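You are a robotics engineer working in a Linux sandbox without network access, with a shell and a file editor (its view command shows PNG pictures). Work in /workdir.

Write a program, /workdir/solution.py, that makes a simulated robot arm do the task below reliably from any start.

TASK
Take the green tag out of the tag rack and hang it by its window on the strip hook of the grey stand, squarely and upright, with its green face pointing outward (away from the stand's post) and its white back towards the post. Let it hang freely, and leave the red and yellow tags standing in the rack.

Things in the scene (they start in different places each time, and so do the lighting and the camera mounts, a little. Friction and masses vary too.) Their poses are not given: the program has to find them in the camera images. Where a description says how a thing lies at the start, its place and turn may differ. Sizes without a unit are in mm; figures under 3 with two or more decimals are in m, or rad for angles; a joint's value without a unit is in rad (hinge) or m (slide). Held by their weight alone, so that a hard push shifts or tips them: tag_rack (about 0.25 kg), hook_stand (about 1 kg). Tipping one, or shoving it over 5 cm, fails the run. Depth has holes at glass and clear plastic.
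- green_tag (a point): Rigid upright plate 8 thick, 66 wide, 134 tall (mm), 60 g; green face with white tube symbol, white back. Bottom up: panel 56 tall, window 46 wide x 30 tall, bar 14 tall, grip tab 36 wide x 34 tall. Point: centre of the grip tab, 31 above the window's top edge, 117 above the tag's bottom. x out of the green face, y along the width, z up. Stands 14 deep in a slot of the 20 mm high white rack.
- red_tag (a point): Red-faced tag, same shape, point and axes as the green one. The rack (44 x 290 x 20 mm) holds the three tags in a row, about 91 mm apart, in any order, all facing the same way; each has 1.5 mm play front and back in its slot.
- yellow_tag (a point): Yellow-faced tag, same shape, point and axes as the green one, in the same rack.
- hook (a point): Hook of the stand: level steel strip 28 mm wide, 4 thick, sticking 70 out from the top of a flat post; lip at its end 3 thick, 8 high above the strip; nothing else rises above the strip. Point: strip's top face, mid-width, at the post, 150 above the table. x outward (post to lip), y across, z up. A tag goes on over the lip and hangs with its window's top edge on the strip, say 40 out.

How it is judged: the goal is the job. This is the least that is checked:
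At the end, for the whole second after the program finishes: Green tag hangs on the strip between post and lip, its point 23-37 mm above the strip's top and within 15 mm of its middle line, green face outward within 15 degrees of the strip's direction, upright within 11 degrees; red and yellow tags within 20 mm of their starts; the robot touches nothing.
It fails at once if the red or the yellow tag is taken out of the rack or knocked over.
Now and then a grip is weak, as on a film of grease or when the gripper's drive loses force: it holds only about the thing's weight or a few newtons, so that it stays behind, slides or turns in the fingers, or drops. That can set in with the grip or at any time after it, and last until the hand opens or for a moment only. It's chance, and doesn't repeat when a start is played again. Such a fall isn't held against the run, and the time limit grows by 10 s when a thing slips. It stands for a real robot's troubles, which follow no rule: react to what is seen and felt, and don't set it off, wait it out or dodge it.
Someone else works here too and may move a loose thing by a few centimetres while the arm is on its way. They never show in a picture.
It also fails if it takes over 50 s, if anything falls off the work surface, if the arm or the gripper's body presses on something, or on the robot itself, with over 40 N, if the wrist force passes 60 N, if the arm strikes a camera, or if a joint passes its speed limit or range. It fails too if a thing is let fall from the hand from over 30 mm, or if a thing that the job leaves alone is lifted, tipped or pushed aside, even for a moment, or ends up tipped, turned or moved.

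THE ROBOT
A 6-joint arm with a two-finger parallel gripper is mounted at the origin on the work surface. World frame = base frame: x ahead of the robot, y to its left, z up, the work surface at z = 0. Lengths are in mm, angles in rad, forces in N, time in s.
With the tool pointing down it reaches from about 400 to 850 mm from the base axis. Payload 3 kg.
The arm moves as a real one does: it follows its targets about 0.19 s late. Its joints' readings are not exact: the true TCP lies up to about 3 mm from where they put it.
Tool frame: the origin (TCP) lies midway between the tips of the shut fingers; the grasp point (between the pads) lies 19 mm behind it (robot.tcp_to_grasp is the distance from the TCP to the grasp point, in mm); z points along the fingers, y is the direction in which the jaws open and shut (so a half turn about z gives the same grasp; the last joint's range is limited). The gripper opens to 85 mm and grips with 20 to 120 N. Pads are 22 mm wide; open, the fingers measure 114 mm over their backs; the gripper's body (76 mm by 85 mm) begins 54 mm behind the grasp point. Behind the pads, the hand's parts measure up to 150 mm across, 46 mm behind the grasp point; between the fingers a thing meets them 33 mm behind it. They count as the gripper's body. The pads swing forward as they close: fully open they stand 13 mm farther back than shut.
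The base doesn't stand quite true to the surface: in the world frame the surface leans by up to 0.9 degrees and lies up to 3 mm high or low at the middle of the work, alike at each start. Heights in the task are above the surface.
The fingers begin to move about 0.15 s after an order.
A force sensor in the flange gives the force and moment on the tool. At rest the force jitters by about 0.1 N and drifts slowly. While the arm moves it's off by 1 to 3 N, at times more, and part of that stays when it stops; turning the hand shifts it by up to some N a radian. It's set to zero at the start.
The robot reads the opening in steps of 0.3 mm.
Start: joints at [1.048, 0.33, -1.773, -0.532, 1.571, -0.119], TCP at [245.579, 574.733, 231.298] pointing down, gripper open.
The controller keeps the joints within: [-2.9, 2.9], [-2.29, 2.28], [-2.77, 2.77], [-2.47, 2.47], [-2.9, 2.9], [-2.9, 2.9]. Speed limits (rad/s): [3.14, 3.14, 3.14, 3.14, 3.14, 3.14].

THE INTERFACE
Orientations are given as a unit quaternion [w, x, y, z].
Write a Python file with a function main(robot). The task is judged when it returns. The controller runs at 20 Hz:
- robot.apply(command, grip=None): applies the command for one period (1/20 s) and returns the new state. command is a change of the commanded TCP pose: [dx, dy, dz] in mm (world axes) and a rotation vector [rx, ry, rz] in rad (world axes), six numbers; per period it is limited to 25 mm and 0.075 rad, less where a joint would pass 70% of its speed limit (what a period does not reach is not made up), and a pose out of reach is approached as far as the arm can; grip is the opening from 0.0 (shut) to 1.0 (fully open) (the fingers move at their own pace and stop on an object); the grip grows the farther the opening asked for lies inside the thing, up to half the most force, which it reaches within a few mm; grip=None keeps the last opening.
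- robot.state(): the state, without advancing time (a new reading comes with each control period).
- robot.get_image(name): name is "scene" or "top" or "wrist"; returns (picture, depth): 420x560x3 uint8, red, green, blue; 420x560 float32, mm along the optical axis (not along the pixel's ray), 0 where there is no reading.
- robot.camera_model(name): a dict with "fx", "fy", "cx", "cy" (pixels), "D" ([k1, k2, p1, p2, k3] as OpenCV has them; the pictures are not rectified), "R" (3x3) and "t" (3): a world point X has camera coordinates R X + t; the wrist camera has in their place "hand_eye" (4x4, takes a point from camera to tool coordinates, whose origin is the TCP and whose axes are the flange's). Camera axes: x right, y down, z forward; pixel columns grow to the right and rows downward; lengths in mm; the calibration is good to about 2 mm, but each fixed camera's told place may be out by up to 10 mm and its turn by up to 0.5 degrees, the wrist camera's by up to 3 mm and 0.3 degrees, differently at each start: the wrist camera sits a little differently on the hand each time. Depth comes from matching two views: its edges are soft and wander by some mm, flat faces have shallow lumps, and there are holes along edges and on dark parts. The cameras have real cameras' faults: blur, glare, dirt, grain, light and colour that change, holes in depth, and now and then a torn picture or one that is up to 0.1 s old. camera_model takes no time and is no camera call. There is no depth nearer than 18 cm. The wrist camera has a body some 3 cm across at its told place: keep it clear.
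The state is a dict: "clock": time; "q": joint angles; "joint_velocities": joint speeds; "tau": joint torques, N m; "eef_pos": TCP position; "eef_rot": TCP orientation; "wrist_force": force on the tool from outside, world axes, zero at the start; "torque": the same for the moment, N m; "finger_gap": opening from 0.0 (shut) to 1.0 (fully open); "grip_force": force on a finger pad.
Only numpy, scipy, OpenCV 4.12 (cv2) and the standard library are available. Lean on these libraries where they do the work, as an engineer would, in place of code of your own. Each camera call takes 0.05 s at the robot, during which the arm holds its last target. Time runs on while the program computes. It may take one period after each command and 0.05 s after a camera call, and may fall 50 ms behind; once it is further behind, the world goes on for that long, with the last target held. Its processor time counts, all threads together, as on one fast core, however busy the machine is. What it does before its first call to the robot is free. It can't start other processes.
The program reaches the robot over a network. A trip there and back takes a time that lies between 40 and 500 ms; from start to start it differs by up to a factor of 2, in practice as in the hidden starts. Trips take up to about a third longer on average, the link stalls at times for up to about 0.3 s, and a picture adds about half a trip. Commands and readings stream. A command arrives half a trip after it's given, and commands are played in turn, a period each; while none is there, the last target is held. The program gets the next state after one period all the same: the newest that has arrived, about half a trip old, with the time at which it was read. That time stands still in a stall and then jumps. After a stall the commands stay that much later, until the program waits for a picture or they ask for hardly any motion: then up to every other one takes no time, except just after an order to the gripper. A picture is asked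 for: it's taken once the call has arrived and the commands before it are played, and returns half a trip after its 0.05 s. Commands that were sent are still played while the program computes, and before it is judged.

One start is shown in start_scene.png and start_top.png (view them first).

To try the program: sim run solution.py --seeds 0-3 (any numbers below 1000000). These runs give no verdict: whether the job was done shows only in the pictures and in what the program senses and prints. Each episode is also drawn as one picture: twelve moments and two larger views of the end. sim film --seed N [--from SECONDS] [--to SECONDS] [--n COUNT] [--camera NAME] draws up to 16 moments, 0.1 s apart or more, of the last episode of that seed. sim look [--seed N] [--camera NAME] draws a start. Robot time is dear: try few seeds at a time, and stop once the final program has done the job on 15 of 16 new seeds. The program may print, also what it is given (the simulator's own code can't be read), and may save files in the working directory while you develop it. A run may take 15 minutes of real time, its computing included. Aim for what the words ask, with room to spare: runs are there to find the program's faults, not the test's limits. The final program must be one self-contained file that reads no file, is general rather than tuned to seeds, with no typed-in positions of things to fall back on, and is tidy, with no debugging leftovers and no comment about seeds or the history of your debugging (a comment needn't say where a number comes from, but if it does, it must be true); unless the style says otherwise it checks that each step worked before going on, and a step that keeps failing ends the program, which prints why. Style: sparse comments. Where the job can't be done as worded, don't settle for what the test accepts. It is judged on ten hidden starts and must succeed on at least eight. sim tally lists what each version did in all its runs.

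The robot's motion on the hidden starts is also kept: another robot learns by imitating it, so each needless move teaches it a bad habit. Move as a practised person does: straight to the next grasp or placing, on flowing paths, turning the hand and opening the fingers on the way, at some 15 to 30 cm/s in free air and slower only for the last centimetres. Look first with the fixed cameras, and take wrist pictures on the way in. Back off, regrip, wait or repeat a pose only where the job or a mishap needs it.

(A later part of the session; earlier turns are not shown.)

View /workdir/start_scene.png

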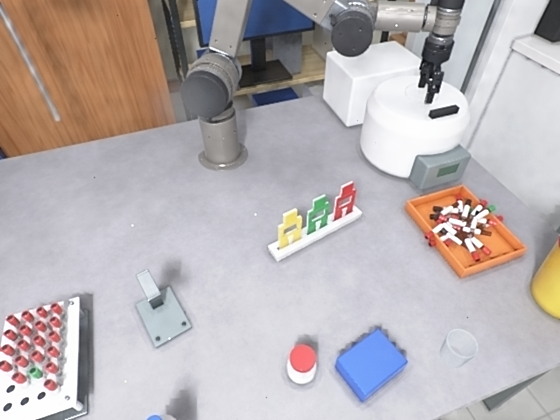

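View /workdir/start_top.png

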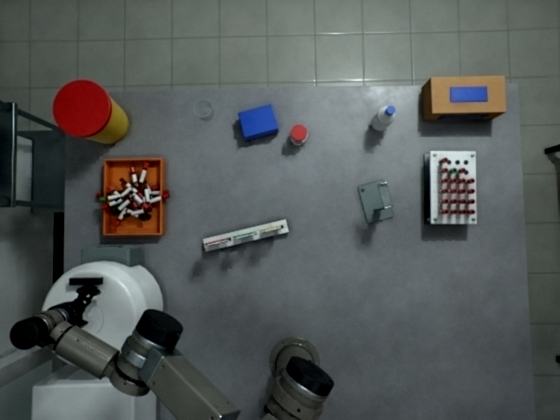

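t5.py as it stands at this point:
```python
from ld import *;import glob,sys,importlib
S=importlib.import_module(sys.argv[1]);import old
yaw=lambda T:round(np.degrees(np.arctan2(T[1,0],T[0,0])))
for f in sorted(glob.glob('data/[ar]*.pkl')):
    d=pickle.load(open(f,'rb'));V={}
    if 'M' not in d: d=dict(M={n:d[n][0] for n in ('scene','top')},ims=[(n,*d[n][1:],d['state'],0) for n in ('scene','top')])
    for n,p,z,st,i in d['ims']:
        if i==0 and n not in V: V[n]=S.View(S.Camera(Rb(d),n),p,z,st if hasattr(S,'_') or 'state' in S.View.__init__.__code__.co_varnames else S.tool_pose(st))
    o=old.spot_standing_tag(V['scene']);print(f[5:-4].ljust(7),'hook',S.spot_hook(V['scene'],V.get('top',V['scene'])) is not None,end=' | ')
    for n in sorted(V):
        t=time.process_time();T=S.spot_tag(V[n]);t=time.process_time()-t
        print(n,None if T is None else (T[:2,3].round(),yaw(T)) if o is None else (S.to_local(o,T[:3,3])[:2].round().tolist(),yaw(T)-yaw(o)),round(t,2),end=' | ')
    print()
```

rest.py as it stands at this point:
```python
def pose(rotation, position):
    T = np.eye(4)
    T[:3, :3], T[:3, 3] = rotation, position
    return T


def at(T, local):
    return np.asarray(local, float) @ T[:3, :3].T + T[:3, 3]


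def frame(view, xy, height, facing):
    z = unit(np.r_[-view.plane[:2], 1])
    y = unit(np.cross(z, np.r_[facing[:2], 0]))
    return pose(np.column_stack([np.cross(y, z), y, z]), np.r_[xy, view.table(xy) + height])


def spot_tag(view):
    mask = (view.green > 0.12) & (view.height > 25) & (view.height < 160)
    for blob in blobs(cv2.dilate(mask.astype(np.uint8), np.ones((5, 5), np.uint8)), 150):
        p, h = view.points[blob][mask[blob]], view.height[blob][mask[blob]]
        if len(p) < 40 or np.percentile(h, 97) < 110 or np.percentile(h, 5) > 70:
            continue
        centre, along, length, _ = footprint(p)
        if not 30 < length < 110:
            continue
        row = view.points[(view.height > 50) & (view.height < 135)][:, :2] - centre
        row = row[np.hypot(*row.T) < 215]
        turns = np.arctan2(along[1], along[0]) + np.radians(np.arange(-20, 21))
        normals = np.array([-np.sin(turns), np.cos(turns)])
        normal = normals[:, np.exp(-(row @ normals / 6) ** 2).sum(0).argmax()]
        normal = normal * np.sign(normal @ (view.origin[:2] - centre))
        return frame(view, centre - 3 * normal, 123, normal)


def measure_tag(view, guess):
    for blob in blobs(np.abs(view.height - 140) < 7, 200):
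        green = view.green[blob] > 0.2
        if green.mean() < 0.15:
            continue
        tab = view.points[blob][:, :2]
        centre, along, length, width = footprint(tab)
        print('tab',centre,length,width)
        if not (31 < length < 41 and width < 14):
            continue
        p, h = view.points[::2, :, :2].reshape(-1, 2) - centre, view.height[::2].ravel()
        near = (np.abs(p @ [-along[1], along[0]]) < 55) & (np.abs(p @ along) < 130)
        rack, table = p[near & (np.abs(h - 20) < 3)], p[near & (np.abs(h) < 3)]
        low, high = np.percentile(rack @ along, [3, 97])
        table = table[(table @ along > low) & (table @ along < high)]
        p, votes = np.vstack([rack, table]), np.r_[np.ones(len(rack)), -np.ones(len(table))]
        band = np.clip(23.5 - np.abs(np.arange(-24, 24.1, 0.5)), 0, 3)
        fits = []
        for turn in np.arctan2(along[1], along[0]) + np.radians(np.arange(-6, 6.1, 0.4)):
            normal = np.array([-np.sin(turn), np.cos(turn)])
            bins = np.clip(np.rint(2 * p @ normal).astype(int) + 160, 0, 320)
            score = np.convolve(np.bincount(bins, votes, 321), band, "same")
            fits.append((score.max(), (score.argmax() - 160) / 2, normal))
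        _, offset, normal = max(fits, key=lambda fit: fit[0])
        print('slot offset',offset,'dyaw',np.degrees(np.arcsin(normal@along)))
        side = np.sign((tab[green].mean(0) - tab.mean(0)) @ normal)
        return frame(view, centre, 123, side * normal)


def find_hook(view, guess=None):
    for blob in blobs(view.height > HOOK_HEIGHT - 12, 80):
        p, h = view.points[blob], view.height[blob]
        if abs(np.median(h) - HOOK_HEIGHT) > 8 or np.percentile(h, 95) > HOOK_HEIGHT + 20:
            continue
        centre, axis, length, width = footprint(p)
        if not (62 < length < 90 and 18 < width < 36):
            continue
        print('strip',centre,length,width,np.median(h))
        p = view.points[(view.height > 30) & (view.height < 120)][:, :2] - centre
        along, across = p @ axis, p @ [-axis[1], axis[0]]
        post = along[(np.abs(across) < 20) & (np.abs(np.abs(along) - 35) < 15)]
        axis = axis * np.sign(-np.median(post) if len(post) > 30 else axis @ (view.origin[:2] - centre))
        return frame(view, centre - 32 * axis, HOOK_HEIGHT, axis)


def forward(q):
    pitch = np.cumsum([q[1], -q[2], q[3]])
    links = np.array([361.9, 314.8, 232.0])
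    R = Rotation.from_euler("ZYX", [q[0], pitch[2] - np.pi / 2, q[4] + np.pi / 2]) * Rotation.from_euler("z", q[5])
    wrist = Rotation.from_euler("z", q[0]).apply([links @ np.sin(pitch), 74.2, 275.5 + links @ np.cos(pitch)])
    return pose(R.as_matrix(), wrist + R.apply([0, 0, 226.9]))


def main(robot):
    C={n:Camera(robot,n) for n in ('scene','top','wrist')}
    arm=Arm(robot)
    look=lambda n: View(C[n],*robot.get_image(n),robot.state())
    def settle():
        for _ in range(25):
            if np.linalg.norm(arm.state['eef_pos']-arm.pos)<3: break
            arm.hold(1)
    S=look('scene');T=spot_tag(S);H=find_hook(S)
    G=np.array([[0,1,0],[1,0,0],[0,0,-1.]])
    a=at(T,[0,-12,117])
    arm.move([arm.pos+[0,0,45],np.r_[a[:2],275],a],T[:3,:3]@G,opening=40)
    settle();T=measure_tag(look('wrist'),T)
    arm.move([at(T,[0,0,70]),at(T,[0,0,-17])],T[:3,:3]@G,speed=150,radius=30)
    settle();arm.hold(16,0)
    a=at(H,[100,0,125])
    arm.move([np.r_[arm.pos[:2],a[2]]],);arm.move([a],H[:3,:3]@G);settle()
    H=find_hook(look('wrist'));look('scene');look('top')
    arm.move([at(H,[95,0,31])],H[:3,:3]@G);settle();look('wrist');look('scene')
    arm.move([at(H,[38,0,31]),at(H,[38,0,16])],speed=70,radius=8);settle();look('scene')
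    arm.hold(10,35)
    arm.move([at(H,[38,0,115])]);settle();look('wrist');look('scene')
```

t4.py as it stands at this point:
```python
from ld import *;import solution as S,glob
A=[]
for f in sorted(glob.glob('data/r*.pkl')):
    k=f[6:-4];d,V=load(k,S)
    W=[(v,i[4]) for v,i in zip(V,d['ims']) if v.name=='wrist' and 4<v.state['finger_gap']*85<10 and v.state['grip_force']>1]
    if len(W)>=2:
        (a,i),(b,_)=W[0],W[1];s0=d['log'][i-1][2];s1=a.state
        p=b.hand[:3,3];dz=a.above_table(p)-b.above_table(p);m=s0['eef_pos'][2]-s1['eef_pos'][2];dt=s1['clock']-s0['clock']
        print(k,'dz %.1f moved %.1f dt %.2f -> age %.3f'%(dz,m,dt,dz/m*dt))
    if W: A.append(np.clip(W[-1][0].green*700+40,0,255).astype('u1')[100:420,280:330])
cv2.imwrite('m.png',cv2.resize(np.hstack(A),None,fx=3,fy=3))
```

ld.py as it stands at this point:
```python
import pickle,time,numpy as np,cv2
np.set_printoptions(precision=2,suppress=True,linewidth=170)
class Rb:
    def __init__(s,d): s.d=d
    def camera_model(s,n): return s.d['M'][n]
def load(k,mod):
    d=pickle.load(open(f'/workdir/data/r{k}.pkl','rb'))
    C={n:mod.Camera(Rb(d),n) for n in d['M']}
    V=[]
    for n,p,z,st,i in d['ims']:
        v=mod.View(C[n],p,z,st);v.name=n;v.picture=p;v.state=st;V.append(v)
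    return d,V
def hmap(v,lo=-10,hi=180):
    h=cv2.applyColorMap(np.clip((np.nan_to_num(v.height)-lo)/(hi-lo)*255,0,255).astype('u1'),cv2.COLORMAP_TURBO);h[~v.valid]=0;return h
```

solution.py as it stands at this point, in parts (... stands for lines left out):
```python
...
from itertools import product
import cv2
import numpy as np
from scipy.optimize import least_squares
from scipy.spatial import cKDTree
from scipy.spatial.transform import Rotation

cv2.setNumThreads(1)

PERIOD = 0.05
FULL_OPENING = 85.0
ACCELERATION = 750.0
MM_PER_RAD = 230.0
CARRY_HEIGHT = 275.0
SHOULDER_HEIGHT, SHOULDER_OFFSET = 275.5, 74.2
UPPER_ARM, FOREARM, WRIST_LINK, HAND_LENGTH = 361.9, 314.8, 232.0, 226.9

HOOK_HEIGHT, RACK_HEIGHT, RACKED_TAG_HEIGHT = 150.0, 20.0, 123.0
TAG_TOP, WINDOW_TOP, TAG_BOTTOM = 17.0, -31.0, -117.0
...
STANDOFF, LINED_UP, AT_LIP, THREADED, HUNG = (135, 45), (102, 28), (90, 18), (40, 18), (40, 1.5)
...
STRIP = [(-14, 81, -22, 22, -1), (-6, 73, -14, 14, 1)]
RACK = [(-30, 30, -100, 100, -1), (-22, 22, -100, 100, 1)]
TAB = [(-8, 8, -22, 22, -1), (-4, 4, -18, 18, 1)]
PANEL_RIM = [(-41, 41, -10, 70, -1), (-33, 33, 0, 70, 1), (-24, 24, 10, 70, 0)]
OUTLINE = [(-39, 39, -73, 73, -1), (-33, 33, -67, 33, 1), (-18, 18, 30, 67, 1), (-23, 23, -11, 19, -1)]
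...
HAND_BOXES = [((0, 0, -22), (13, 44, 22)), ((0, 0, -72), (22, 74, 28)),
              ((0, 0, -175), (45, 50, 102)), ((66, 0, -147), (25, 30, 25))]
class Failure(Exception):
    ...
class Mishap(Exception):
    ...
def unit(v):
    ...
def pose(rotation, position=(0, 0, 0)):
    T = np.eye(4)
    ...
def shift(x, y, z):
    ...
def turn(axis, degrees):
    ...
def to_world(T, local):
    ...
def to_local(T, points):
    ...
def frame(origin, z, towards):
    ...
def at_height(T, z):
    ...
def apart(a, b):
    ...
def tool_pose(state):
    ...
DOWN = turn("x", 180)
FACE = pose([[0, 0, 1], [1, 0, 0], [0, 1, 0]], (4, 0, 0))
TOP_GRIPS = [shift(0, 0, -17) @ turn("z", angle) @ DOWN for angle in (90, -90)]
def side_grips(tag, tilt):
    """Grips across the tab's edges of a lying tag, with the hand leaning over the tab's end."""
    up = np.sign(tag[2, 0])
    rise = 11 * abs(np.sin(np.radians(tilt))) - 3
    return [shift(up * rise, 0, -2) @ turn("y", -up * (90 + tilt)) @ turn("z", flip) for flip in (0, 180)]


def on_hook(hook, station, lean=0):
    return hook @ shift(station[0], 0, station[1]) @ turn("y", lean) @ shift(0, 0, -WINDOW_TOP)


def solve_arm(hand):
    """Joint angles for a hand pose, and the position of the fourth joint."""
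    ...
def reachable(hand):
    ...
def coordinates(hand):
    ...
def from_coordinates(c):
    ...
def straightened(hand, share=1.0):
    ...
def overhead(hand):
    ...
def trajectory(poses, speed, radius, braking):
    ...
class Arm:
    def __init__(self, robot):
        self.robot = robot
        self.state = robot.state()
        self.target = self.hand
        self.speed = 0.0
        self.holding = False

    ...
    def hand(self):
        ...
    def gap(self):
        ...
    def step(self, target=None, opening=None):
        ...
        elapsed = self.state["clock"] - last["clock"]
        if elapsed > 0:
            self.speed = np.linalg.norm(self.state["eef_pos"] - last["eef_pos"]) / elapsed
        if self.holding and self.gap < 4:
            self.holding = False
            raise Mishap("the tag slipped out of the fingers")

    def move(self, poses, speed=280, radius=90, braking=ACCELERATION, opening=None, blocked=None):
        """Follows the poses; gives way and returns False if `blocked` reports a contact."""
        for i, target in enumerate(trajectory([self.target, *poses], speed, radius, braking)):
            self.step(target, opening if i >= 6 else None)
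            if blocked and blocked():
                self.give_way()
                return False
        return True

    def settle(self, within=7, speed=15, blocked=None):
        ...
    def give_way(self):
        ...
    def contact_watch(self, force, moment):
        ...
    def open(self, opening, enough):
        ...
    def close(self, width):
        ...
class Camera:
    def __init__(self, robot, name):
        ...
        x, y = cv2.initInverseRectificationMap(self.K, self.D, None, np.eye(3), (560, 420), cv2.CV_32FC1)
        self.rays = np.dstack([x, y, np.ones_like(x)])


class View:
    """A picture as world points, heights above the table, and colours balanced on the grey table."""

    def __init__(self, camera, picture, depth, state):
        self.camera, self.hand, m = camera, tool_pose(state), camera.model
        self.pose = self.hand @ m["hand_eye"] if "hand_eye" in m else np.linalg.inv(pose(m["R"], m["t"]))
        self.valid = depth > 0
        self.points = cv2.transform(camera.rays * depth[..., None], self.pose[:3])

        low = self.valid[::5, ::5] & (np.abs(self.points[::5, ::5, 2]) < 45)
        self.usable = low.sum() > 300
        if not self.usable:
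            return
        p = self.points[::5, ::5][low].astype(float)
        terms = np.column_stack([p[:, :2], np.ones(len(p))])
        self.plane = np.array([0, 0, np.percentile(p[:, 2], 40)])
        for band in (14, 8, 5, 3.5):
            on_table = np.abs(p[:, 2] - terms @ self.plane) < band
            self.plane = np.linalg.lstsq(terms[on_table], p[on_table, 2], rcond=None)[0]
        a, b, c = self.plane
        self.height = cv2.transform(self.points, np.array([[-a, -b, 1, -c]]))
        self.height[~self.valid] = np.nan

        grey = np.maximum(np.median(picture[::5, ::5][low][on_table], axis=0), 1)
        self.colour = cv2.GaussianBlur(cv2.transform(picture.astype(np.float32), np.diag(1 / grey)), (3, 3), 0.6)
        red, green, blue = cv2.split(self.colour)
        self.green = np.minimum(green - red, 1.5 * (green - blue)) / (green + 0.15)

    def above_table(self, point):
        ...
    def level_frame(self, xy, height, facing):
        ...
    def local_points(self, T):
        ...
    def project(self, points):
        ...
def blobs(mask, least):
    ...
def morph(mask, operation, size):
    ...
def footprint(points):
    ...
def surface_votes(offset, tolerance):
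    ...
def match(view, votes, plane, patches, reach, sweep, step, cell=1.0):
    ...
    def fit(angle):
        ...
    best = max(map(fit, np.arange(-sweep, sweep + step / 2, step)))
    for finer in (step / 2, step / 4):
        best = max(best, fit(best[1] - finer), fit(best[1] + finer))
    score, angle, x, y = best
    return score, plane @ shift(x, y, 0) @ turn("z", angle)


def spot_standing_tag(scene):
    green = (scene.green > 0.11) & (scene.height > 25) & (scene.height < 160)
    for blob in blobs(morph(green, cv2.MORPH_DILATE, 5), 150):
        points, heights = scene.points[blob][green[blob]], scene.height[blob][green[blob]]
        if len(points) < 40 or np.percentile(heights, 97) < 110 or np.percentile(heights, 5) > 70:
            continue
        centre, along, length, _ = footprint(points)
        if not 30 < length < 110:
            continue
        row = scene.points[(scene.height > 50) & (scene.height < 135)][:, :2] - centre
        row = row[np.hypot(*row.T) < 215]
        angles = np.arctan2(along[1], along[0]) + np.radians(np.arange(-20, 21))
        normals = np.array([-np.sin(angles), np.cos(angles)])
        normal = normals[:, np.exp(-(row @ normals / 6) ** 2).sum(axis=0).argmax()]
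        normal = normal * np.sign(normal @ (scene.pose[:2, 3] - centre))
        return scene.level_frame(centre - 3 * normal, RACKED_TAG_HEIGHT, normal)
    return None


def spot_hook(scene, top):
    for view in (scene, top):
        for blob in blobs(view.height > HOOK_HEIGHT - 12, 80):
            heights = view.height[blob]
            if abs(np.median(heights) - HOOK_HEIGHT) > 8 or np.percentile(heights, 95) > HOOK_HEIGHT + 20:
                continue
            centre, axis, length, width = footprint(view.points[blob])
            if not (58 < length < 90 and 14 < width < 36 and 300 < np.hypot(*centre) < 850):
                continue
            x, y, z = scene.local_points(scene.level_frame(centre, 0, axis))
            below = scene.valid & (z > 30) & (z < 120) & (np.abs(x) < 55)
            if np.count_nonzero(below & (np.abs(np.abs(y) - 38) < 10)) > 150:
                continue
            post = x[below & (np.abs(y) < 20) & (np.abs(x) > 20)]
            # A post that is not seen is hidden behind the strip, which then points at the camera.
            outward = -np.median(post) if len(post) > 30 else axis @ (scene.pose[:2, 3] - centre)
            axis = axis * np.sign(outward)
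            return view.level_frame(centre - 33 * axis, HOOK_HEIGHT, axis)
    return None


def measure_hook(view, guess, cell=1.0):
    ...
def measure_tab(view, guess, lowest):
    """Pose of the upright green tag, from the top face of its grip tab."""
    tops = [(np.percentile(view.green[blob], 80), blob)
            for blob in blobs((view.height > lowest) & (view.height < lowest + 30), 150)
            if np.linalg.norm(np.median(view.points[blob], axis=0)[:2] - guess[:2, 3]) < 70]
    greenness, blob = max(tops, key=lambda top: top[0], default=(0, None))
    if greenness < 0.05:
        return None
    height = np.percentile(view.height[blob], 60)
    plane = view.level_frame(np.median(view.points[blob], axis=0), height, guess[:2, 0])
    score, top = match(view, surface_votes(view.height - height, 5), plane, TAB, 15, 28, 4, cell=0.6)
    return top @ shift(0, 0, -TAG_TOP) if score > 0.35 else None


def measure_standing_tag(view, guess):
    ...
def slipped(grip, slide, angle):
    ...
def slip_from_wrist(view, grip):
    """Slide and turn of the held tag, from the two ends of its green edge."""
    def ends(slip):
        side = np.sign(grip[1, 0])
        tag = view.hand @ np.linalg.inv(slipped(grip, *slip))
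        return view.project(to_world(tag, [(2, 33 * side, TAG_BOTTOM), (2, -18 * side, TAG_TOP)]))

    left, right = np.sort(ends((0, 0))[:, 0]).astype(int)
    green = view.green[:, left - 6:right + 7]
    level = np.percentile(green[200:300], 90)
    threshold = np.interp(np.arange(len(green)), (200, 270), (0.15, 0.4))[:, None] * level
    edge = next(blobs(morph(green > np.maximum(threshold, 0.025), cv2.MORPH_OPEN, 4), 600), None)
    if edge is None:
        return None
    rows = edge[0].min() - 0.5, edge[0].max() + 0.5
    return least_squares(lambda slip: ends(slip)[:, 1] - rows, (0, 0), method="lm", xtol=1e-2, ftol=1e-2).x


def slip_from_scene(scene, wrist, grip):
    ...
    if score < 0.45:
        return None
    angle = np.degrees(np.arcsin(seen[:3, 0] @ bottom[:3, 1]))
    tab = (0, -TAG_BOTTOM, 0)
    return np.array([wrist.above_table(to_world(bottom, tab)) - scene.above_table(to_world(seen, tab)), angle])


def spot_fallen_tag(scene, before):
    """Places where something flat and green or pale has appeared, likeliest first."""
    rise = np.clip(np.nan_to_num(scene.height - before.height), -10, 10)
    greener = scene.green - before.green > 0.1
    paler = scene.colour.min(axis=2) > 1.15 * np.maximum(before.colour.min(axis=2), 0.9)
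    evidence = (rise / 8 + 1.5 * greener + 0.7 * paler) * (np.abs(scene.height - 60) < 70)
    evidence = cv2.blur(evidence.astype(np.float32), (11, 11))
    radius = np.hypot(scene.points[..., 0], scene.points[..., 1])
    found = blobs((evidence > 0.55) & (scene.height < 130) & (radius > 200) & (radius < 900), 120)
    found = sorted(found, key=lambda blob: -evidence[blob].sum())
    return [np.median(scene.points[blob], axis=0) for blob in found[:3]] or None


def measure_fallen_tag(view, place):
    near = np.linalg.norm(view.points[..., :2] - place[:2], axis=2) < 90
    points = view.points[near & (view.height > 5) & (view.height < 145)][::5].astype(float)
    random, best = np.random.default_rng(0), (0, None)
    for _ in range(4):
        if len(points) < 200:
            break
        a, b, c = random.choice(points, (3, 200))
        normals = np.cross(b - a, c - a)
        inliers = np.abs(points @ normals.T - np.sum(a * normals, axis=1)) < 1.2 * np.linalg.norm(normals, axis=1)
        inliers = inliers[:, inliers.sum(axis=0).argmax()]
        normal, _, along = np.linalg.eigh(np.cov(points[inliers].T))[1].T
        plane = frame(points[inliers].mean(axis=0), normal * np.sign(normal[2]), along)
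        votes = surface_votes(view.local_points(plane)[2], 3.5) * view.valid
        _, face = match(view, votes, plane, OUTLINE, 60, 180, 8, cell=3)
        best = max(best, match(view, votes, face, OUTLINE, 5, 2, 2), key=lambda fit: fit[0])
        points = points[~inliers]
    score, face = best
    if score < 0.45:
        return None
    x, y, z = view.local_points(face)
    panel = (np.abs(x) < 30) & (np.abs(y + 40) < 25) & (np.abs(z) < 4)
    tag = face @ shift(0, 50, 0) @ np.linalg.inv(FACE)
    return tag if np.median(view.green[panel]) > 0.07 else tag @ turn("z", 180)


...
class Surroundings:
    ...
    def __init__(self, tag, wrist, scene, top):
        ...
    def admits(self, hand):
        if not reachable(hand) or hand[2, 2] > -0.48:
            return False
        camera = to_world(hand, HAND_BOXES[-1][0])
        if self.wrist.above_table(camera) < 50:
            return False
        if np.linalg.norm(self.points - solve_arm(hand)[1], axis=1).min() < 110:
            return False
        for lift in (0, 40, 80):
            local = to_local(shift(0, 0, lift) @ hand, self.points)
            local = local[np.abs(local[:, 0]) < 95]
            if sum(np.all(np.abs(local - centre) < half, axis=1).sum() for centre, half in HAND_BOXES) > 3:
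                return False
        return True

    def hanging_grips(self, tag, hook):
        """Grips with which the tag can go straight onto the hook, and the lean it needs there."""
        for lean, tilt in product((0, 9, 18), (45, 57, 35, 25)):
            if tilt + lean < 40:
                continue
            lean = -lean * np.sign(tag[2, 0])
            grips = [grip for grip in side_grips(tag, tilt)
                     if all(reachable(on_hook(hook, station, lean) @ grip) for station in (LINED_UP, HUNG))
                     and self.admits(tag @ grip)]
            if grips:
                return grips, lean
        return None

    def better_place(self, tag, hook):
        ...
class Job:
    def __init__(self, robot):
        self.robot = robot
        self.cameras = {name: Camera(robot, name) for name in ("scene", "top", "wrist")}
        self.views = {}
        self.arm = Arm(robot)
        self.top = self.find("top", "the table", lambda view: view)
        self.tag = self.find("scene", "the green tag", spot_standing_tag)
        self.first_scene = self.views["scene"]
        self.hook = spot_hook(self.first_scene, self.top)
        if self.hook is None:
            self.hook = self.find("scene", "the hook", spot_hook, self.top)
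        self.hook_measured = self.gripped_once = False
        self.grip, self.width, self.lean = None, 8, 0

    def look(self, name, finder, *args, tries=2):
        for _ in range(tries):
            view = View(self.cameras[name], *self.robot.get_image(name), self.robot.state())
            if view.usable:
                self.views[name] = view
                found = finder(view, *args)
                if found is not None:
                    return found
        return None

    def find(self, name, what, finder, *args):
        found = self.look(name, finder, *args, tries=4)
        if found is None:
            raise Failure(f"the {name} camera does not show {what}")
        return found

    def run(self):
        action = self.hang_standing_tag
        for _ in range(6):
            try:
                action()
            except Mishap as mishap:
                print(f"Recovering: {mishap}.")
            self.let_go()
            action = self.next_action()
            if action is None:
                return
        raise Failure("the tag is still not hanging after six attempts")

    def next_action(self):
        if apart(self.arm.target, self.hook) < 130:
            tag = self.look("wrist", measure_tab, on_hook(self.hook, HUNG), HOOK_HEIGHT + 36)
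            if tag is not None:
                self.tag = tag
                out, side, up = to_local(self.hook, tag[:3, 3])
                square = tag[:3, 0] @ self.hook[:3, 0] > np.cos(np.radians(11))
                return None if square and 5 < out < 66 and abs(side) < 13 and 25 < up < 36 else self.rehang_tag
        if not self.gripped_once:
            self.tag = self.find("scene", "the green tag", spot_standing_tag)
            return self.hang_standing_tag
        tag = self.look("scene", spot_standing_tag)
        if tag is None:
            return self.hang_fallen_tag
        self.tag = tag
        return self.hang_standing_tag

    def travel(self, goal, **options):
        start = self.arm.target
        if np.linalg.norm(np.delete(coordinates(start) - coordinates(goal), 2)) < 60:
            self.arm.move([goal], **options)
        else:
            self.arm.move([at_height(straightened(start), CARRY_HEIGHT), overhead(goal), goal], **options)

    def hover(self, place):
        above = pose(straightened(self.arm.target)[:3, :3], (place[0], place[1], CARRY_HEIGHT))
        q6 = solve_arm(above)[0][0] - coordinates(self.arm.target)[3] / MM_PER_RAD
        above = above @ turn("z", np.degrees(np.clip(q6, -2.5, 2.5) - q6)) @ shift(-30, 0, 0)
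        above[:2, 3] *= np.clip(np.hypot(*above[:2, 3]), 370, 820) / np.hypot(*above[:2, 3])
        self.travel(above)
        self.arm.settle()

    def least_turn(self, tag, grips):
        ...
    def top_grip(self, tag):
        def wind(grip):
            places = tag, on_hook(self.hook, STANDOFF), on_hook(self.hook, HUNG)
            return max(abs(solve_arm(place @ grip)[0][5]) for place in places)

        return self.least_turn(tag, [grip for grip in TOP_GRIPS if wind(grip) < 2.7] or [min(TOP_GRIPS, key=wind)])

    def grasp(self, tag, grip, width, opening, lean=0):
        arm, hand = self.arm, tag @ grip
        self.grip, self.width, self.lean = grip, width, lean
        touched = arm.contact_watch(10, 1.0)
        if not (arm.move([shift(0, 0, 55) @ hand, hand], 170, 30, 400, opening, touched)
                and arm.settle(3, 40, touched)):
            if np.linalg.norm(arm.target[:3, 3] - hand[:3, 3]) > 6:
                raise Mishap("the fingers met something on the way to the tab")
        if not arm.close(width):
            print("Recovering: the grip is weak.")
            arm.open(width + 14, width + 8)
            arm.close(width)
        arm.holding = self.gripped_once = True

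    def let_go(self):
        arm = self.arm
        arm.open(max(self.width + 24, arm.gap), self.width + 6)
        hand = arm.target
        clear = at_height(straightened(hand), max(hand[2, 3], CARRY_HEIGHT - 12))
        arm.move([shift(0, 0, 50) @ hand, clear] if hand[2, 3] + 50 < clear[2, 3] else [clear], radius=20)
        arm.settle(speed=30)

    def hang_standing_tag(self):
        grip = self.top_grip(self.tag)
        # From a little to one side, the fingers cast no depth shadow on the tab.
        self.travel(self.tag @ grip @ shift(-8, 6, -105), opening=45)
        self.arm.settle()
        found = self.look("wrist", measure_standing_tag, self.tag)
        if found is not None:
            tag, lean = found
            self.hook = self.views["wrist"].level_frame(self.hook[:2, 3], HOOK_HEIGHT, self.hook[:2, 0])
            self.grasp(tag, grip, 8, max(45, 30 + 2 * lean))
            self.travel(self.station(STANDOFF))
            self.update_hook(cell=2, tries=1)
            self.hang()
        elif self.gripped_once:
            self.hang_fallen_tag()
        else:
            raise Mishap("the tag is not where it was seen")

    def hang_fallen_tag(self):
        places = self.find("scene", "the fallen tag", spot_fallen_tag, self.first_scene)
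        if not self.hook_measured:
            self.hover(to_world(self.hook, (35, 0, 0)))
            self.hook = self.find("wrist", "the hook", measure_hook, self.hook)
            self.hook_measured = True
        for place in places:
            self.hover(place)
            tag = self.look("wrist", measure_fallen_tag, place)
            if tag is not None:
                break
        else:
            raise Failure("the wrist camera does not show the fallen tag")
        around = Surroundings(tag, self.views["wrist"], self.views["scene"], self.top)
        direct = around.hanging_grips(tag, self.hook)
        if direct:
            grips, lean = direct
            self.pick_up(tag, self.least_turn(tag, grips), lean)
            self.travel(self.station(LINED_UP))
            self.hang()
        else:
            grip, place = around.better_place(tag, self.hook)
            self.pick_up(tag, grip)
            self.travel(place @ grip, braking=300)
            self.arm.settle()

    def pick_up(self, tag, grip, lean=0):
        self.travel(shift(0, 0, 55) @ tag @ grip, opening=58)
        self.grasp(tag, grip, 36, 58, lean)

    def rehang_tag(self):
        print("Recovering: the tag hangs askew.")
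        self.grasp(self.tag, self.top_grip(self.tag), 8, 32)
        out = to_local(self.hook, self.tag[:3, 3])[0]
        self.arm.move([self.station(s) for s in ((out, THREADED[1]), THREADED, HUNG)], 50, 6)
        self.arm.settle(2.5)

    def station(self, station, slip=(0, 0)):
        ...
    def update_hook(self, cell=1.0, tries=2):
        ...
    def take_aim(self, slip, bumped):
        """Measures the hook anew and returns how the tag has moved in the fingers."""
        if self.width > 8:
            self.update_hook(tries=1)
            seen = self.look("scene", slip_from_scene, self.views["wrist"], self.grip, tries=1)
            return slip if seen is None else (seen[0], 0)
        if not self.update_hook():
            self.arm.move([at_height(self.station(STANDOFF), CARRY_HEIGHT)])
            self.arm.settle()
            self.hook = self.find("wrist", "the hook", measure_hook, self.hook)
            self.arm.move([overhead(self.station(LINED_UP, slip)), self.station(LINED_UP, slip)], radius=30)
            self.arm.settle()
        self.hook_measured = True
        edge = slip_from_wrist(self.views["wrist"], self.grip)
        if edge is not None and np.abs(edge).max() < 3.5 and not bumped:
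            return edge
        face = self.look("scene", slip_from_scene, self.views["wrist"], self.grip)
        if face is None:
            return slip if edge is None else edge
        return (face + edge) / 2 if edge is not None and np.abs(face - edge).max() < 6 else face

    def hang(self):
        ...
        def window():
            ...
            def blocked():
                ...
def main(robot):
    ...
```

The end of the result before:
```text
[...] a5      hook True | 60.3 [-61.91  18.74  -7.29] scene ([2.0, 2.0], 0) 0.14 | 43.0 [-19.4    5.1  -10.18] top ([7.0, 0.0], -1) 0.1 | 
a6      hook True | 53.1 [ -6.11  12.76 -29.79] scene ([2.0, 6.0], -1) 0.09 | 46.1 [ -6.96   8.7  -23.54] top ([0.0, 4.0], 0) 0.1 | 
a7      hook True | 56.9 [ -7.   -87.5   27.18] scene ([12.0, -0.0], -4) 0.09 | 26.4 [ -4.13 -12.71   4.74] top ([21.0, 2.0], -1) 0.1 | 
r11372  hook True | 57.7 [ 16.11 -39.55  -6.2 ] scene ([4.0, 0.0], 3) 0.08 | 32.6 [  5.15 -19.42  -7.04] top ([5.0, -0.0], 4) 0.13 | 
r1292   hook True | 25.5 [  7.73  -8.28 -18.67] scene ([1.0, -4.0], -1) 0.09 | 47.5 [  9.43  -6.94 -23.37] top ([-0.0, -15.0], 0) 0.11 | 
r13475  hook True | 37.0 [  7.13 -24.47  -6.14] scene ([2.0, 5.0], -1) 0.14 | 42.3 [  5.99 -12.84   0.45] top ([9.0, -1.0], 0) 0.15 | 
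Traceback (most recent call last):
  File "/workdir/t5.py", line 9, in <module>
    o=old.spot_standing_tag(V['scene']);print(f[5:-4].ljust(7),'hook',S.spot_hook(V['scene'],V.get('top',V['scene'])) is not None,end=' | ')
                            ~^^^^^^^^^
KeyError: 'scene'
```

```bash
cd /workdir; rm data/r13865.pkl; OMP_NUM_THREADS=1 OPENBLAS_NUM_THREADS=1 python3 t5.py s2 | tail -n +12
```

```text
r18113  hook True | 56.3 [ 22.01 -55.26  -9.46] scene ([5.0, -4.0], 1) 0.16 | 40.4 [  6.68 -18.8   -6.92] top ([5.0, 0.0], 1) 0.1 | 
r19032  hook True | 60.0 [-66.93  19.09  -6.85] scene ([4.0, 1.0], 0) 0.16 | 43.0 [-19.99   5.45 -10.73] top ([10.0, 4.0], -1) 0.16 | 
r19824  hook True | 51.5 [-44.81  -3.52   9.75] scene ([2.0, 1.0], 0) 0.1 | 36.9 [-20.28  -0.76   4.26] top ([1.0, 6.0], -2) 0.1 | 
r20150  hook True | 58.8 [ 16.01 -54.02  -5.57] scene ([7.0, -2.0], 3) 0.1 | 36.1 [ 9.96 -8.65  2.04] top ([11.0, -16.0], 2) 0.12 | 
r21268  hook True | 53.1 [-92.18  -7.31  32.65] scene ([12.0, -1.0], -4) 0.12 | 48.2 [-10.33  -2.     6.92] top ([9.0, 3.0], -5) 0.14 | 
r21402  hook True | 55.7 [-12.1  -68.22  21.52] scene ([4.0, -1.0], -2) 0.1 | 26.9 [-10.68 -22.94   6.16] top ([6.0, -8.0], -3) 0.1 | 
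r22567  hook True | 48.0 [  9.95  -9.16 -30.03] scene ([2.0, -1.0], -1) 0.12 | 41.8 [  7.69  -6.88 -11.03] top ([16.0, -11.0], -1) 0.1 | 
r24731  hook True | 55.0 [-13.92  25.67 -78.51] scene ([8.0, -0.0], -3) 0.1 | 35.9 [ -5.01   4.87 -13.44] top ([7.0, -3.0], -3) 0.1 | 
r27424  hook True | 57.0 [ 21.25  -9.37 -54.35] scene ([7.0, -5.0], 3) 0.1 | 22.3 [  3.06  -9.99 -15.91] top ([12.0, 10.0], 3) 0.12 | 
r31102  hook True | 40.1 [ 13.28 -23.81  -2.88] scene ([1.0, 7.0], -1) 0.13 | 31.9 [  9.   -17.37  -2.85] top ([23.0, 30.0], -2) 0.14 | 
r31524  hook True | 53.6 [ -6.76 -28.79   9.34] scene ([3.0, -7.0], -1) 0.1 | 38.6 [-13.32 -20.06  -2.65] top ([9.0, -5.0], -1) 0.11 | 
r33113  hook True | 55.6 [-64.51  19.63  -4.14] scene ([1.0, 2.0], 0) 0.11 | 24.4 [-27.69   0.21  -8.88] top ([5.0, -22.0], 0) 0.11 | 
r34026  hook True | 53.2 [ 21.67 -41.68  -5.95] scene ([8.0, -5.0], 4) 0.11 | 28.8 [  3.83 -15.65  -7.13] top ([6.0, 4.0], 3) 0.13 | 
r3911   hook True | 54.5 [-77.83 -10.48  22.14] scene ([6.0, -3.0], -2) 0.1 | 21.6 [-3.77 -5.56 -7.01] top ([-283.0, -52.0], -45) 0.12 | 
r48447  hook True | 56.0 [ 24.66 -11.75 -59.27] scene ([13.0, -2.0], 5) 0.1 | 36.7 [ -0.7  -14.65 -21.2 ] top ([19.0, 13.0], 3) 0.09 | 
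r50855  hook True | 53.4 [-22.19  -4.66   0.44] scene (array([427., 310.]), -3) 0.09 | 41.8 [-31.25  -7.72   8.49] top (array([424., 318.]), -4) 0.09 | 
r51931  hook True | 43.3 [-30.25   7.06  -7.55] scene ([2.0, 8.0], 0) 0.12 | 44.1 [-25.81   3.83  -8.78] top ([5.0, 9.0], -2) 0.13 | 
r6191   hook True | 56.3 [-46.67  -2.46  19.8 ] scene ([8.0, 0.0], -3) 0.14 | 33.5 [-20.11  -6.36   0.95] top ([10.0, -5.0], -3) 0.1 | 
r8590   hook True | 53.1 [  9.37  -6.39 -30.14] scene (array([490., 160.]), 9) 0.1 | 39.2 [  8.7   -5.58 -17.59] top (array([499., 159.]), 10) 0.1 | 
r9231   hook True | 24.6 [-16.88  -3.3    5.06] scene (array([546., 367.]), 42) 0.13 | 46.6 [-19.72  -4.99   6.21] top (array([538., 358.]), 42) 0.13 |
```

```bash
cd /workdir; python3 - <<'E'
s=open('s2.py').read()
def R(a,b):
    global s
    assert s.count(a)==1,(s.count(a),a)
    s=s.replace(a,b)
R("    print(round(score,1),end=' ')\n","")
R("if score > 8 else None","if score > 15 else None")
R("    along = cells[cv2.blur","    thin = cells[cv2.blur")
R("along[np.unique(along // 24,","thin[np.unique(thin // 32,")
a,b=s.index('def spot_tag'),s.index('def spot_hook')
s=s[:a]+'''def spot_tag(view):
    """The greenest of the three tags in the rack."""
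    rack = spot_rack(view)
    if rack is None:
        return None
    tags = [rack @ shift(0, k * TAG_PITCH, RACKED_TAG_HEIGHT) for k in (-1, 0, 1)]
    tab = [(0, y, z) for y in np.linspace(-14, 14, 8) for z in (0, 8, TAG_TOP)]
    pixels = np.float32([view.project(to_world(tag, tab)) for tag in tags])
    scores = cv2.remap(cv2.blur(view.green, (5, 5)), pixels, None, cv2.INTER_LINEAR).mean(axis=1)
    return tags[scores.argmax()] if scores.max() - np.median(scores) > 0.03 else None


'''+s[b:]
R("PERIOD = 0.05\n","PERIOD = 0.05\nPICTURE_AGE = 0.06\n")
R("def __init__(self, camera, picture, depth, state):\n        self.camera, self.hand, m = camera, tool_pose(state), camera.model","def __init__(self, camera, picture, depth, hand):\n        self.camera, self.hand, m = camera, hand, camera.model")
R("    def move(self, poses,",'''    def take_picture(self, camera):
        """Picture, depth, and the hand's pose at the moment of exposure."""
        before = self.state
        picture, depth = self.robot.get_image(camera)
        self.state = self.robot.state()
        back = PICTURE_AGE / max(self.state["clock"] - before["clock"], PICTURE_AGE)
        hand = back * coordinates(tool_pose(before)) + (1 - back) * coordinates(self.hand)
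        return picture, depth, from_coordinates(hand)

    def move(self, poses,''')
R("*self.robot.get_image(name), self.robot.state())","*self.arm.take_picture(name))")
R("    return top @ shift(0, 0, -TAG_TOP) if score > 0.35 else None\n",'''    if score < 0.35:
        return None
    backwards = np.cov(to_local(top, view.points[blob])[:, 0], view.green[blob])[0, 1] < 0
    return top @ shift(0, 0, -TAG_TOP) @ turn("z", 180 * backwards)
''')
R('''    green = view.green[:, left - 6:right + 7]
    level = np.percentile(green[200:300], 90)
    threshold = np.interp(np.arange(len(green)), (200, 270), (0.15, 0.4))[:, None] * level
    edge = next(blobs(morph(green > np.maximum(threshold, 0.025), cv2.MORPH_OPEN, 4), 600), None)
''','''    green = cv2.medianBlur(view.green[:, left - 6:right + 7], 5)
    threshold = max(0.15 * np.percentile(green[200:300], 90), 0.025)
    edge = next(blobs(morph(green > threshold, cv2.MORPH_OPEN, 5), 600), None)
''')
R("    found = sorted(found, key=","    found = sorted((blob for blob in found if np.median(scene.height[blob]) > 3), key=")
R("(blob for blob in found if np.median(scene.height[blob]) > 3), key=lambda blob: -evidence[blob].sum())","(blob for blob in found if np.median(scene.height[blob]) > 3),\n                   key=lambda blob: -evidence[blob].sum())")
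R("normal * np.sign(normal[2]), along)","normal * np.sign(normal @ (view.pose[:3, 3] - centre)), along)")
R("        plane = frame(points[inliers].mean(axis=0), ","        centre = points[inliers].mean(axis=0)\n        plane = frame(centre, ")
R("def on_hook(",'''def gripped_width(grip):
    return 8 if abs(grip[0, 1]) > 0.5 else 36


def on_hook(''')
R('''        camera = to_world(hand, HAND_BOXES[-1][0])
        if self.wrist.above_table(camera) < 50:
''','''        camera = to_world(hand, HAND_BOXES[-1][0])
        tips = to_world(hand, list(product((-11, 11), (-35, 35), [-4])))
        if self.wrist.above_table(camera) < 50 or min(map(self.wrist.above_table, tips)) < -1:
''')
R('''        for lean, tilt in product((0, 9, 18)''','''        if abs(tag[2, 0]) < 0.55:
            for angle in (0, 25, -25, 45, -45, 58, -58):
                grips = usable([turn("x", angle) @ shift(0, 0, 8) @ grip for grip in TOP_GRIPS], 0)
                if grips:
                    return grips, 0
        for lean, tilt in product((0, 9, 18)''')
R('''            grips = [grip for grip in side_grips(tag, tilt)
                     if all(reachable(on_hook(hook, station, lean) @ grip) for station in (LINED_UP, HUNG))
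                     and self.admits(tag @ grip)]
''','''            grips = usable(side_grips(tag, tilt), lean)
''')
R('''and the lean it needs there."""
''','''and the lean it needs there."""
        def usable(grips, lean):
            places = [on_hook(hook, station, lean) for station in (LINED_UP, HUNG)]
            return [grip for grip in grips if all(reachable(T @ grip) for T in places) and self.admits(tag @ grip)]

''')
R('''        self.robot = robot
        self.cameras''','''        self.cameras''')
R('''        self.tag = self.find("scene", "the green tag", spot_standing_tag)
        self.first_scene''','''        self.tag = self.find_tag()
        self.first_scene''')
R("self.grip, self.width, self.lean = None, 8, 0","self.grip, self.lean = TOP_GRIPS[0], 0")
R("    def run(self):",'''    def find_tag(self):
        tag = self.look("scene", spot_tag)
        return self.find("top", "the green tag", spot_tag) if tag is None else tag

    def run(self):''')
R('''            self.tag = self.find("scene", "the green tag", spot_standing_tag)
            return self.hang_standing_tag
        tag = self.look("scene", spot_standing_tag)
        if tag is None:
            return self.hang_fallen_tag
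        self.tag = tag
        return self.hang_standing_tag
''','''            self.tag = self.find_tag()
            return self.hang_standing_tag
        standing = self.find("scene", "the table", still_standing, self.tag)
        return self.hang_standing_tag if standing else self.hang_fallen_tag
''')
R("def spot_fallen_tag(",'''def still_standing(scene, tag):
    tall = scene.points[(scene.height > 95) & (scene.height < 160)]
    return np.count_nonzero(np.all(np.abs(to_local(tag, tall)[:, :2]) < (50, 35), axis=1)) > 8


def spot_fallen_tag(''')
R("    def hover(self, place):","    def hover(self, place, aside=(30, 0)):")
R("@ shift(-30, 0, 0)","@ shift(-aside[0], -aside[1], 0)")
R('''        for place in places:
            self.hover(place)
''','''        # A tag that rests on its edge shows its face only from the side.
        for place, aside in product(places, ((30, 0), (10, 140))):
            self.hover(place, aside)
''')
R('''grip, width, opening, lean=0):
        arm, hand = self.arm, tag @ grip
        self.grip, self.width, self.lean = grip, width, lean''','''grip, opening, lean=0):
        arm, hand, width = self.arm, tag @ grip, gripped_width(grip)
        self.grip, self.lean = grip, lean''')
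R('''        arm = self.arm
        arm.open(max(self.width + 24, arm.gap), self.width + 6)''','''        arm, width = self.arm, gripped_width(self.grip)
        arm.open(max(width + 24, arm.gap), width + 6)''')
R('''            tag, lean = found
''','''            tag, lean = found
            if tag[:3, 0] @ self.tag[:3, 0] < 0:
                grip = self.top_grip(tag)
            self.tag = tag
''')
R("grip, 8, max(45","grip, max(45");R("grip, 36, 58, lean","grip, 58, lean");R("(self.tag), 8, 32)","(self.tag), 32)")
R("        if self.width > 8:","        if not any(self.grip is grip for grip in TOP_GRIPS):")
open('solution.py','w').write(s)
E
sed -i 's/spot_standing_tag/spot_tag/; s/_J\[0\].robot/_J[0].arm.robot/' trace.py; sed -i 's/mod.View(C\[n\],p,z,st)/mod.View(C[n],p,z,mod.tool_pose(st))/' ld.py
cat > t6.py <<'E'
from ld import *;import solution as S,glob
for f in sorted(glob.glob('data/r*.pkl')):
    k=f[6:-4];d,V=load(k,S);sc=[v for v in V if v.name=='scene'];T=S.spot_tag(sc[0]);print(k,T[:2,3],end=' ')
    W=[v for v in V if v.name=='wrist']
    if W:
        for g in (T,T@S.turn('z',180)):
            m=S.measure_standing_tag(W[0],g);print(None if m is None else (m[0][:3,0]@T[:3,0]).round(2),end=' ')
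        print(S.to_local(T,m[0][:3,3]),end=' ')
    H=[v for v in W if 4<v.state['finger_gap']*85<10 and v.state['grip_force']>1]
    print([S.slip_from_wrist(v,S.TOP_GRIPS[0]) for v in H],end=' ')
    for v in sc[1:2]:
        if v.state['grip_force']<1 and k in '20150 22567 48447 13475 33113 21268 18113': print(S.still_standing(v,m[0]),S.spot_fallen_tag(v,sc[0]),end='')
    print()
E
python3 t6.py
```

```text
11372 [513.77  96.  ] 1.0 1.0 [ -0.66  -3.94 -10.85] [array([13.13, -8.89]), array([13.13, -8.89])] 
1292 [556.04 252.6 ] [] 
13475 [583.65 244.75] 1.0 1.0 [-0.51 10.61 -2.01] [array([-0.65, -0.84]), array([-0.65, -0.84])] True [array([574.93, 219.93,  51.5 ], dtype=float32), array([520.91, 635.93,  19.69], dtype=float32)]
18113 [470.12 177.86] 1.0 1.0 [-5.15  4.93 -4.12] [] False [array([574.86,  37.12,  10.07], dtype=float32)]
19032 [623.04 190.36] 1.0 1.0 [ 3.28  3.89 -5.13] [] 
19824 [484.92 368.65] 1.0 1.0 [ -0.81 -14.13   4.99] [array([-0.66, -1.14]), array([-0.63, -0.84])] 
20150 [460.8  -26.92] 1.0 1.0 [ 3.43 -1.    0.76] [] False [array([ 460.22, -122.52,   30.12], dtype=float32)]
21268 [621.95 207.1 ] 1.0 1.0 [ 2.48 -3.44 -4.59] [] False [array([713.22,   7.15,  13.03], dtype=float32), array([602.32,  43.2 ,  75.15], dtype=float32), array([477.56, 652.79,  22.07], dtype=float32)]
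21402 [375.84 309.66] 1.0 1.0 [ 3.13 -0.06  4.05] [] 
22567 [538.65  90.52] 1.0 1.0 [ 6.91 -6.99 -9.84] [array([25.74, -1.71]), array([25.03, -1.68])] True [array([124.18, 459.38,  75.94], dtype=float32), array([513.63, 646.86,  35.74], dtype=float32), array([465.72, 596.92,  12.87], dtype=float32)]
24731 [464.66  82.63] 1.0 1.0 [ 4.43 -0.29  3.96] [array([-0.2 , -1.18]), array([ 0.28, -1.21])] 
27424 [432.82 201.19] 1.0 1.0 [  7.4    5.36 -11.39] [] 
31102 [615.27  80.28] [] 
31524 [420.97 211.93] 1.0 1.0 [-5.15  3.04  1.02] [array([20.47,  9.79]), array([20.47,  9.79])] 
33113 [529.15 198.34] 1.0 1.0 [ 6.75 -8.29 -3.98] [] False [array([668.02, -48.24,  25.76], dtype=float32), array([ 632.06, -503.07,   98.73], dtype=float32)]
34026 [433.43 160.86] 1.0 1.0 [-0.06 -2.02  2.52] [array([-1.05, -0.2 ]), array([-1.05, -0.2 ])] 
3911 [524.56 420.66] 1.0 1.0 [ 8.51 -6.27 -0.67] [array([-0.68, -1.45]), array([ 0.29, -1.21])] 
48447 [512.6  179.65] 1.0 1.0 [ 2.5   2.72 -5.27] [array([ -7.04, -16.01]), array([ -6.37, -16.01])] True [array([494.11, 169.21,  63.27], dtype=float32)]
50855 [426.63 310.13] [] 
51931 [669.71 276.74] [] 
6191 [443.61 262.06] [] 
8590 [488.96 160.29] [] 
9231 [545.73 366.78] []
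```

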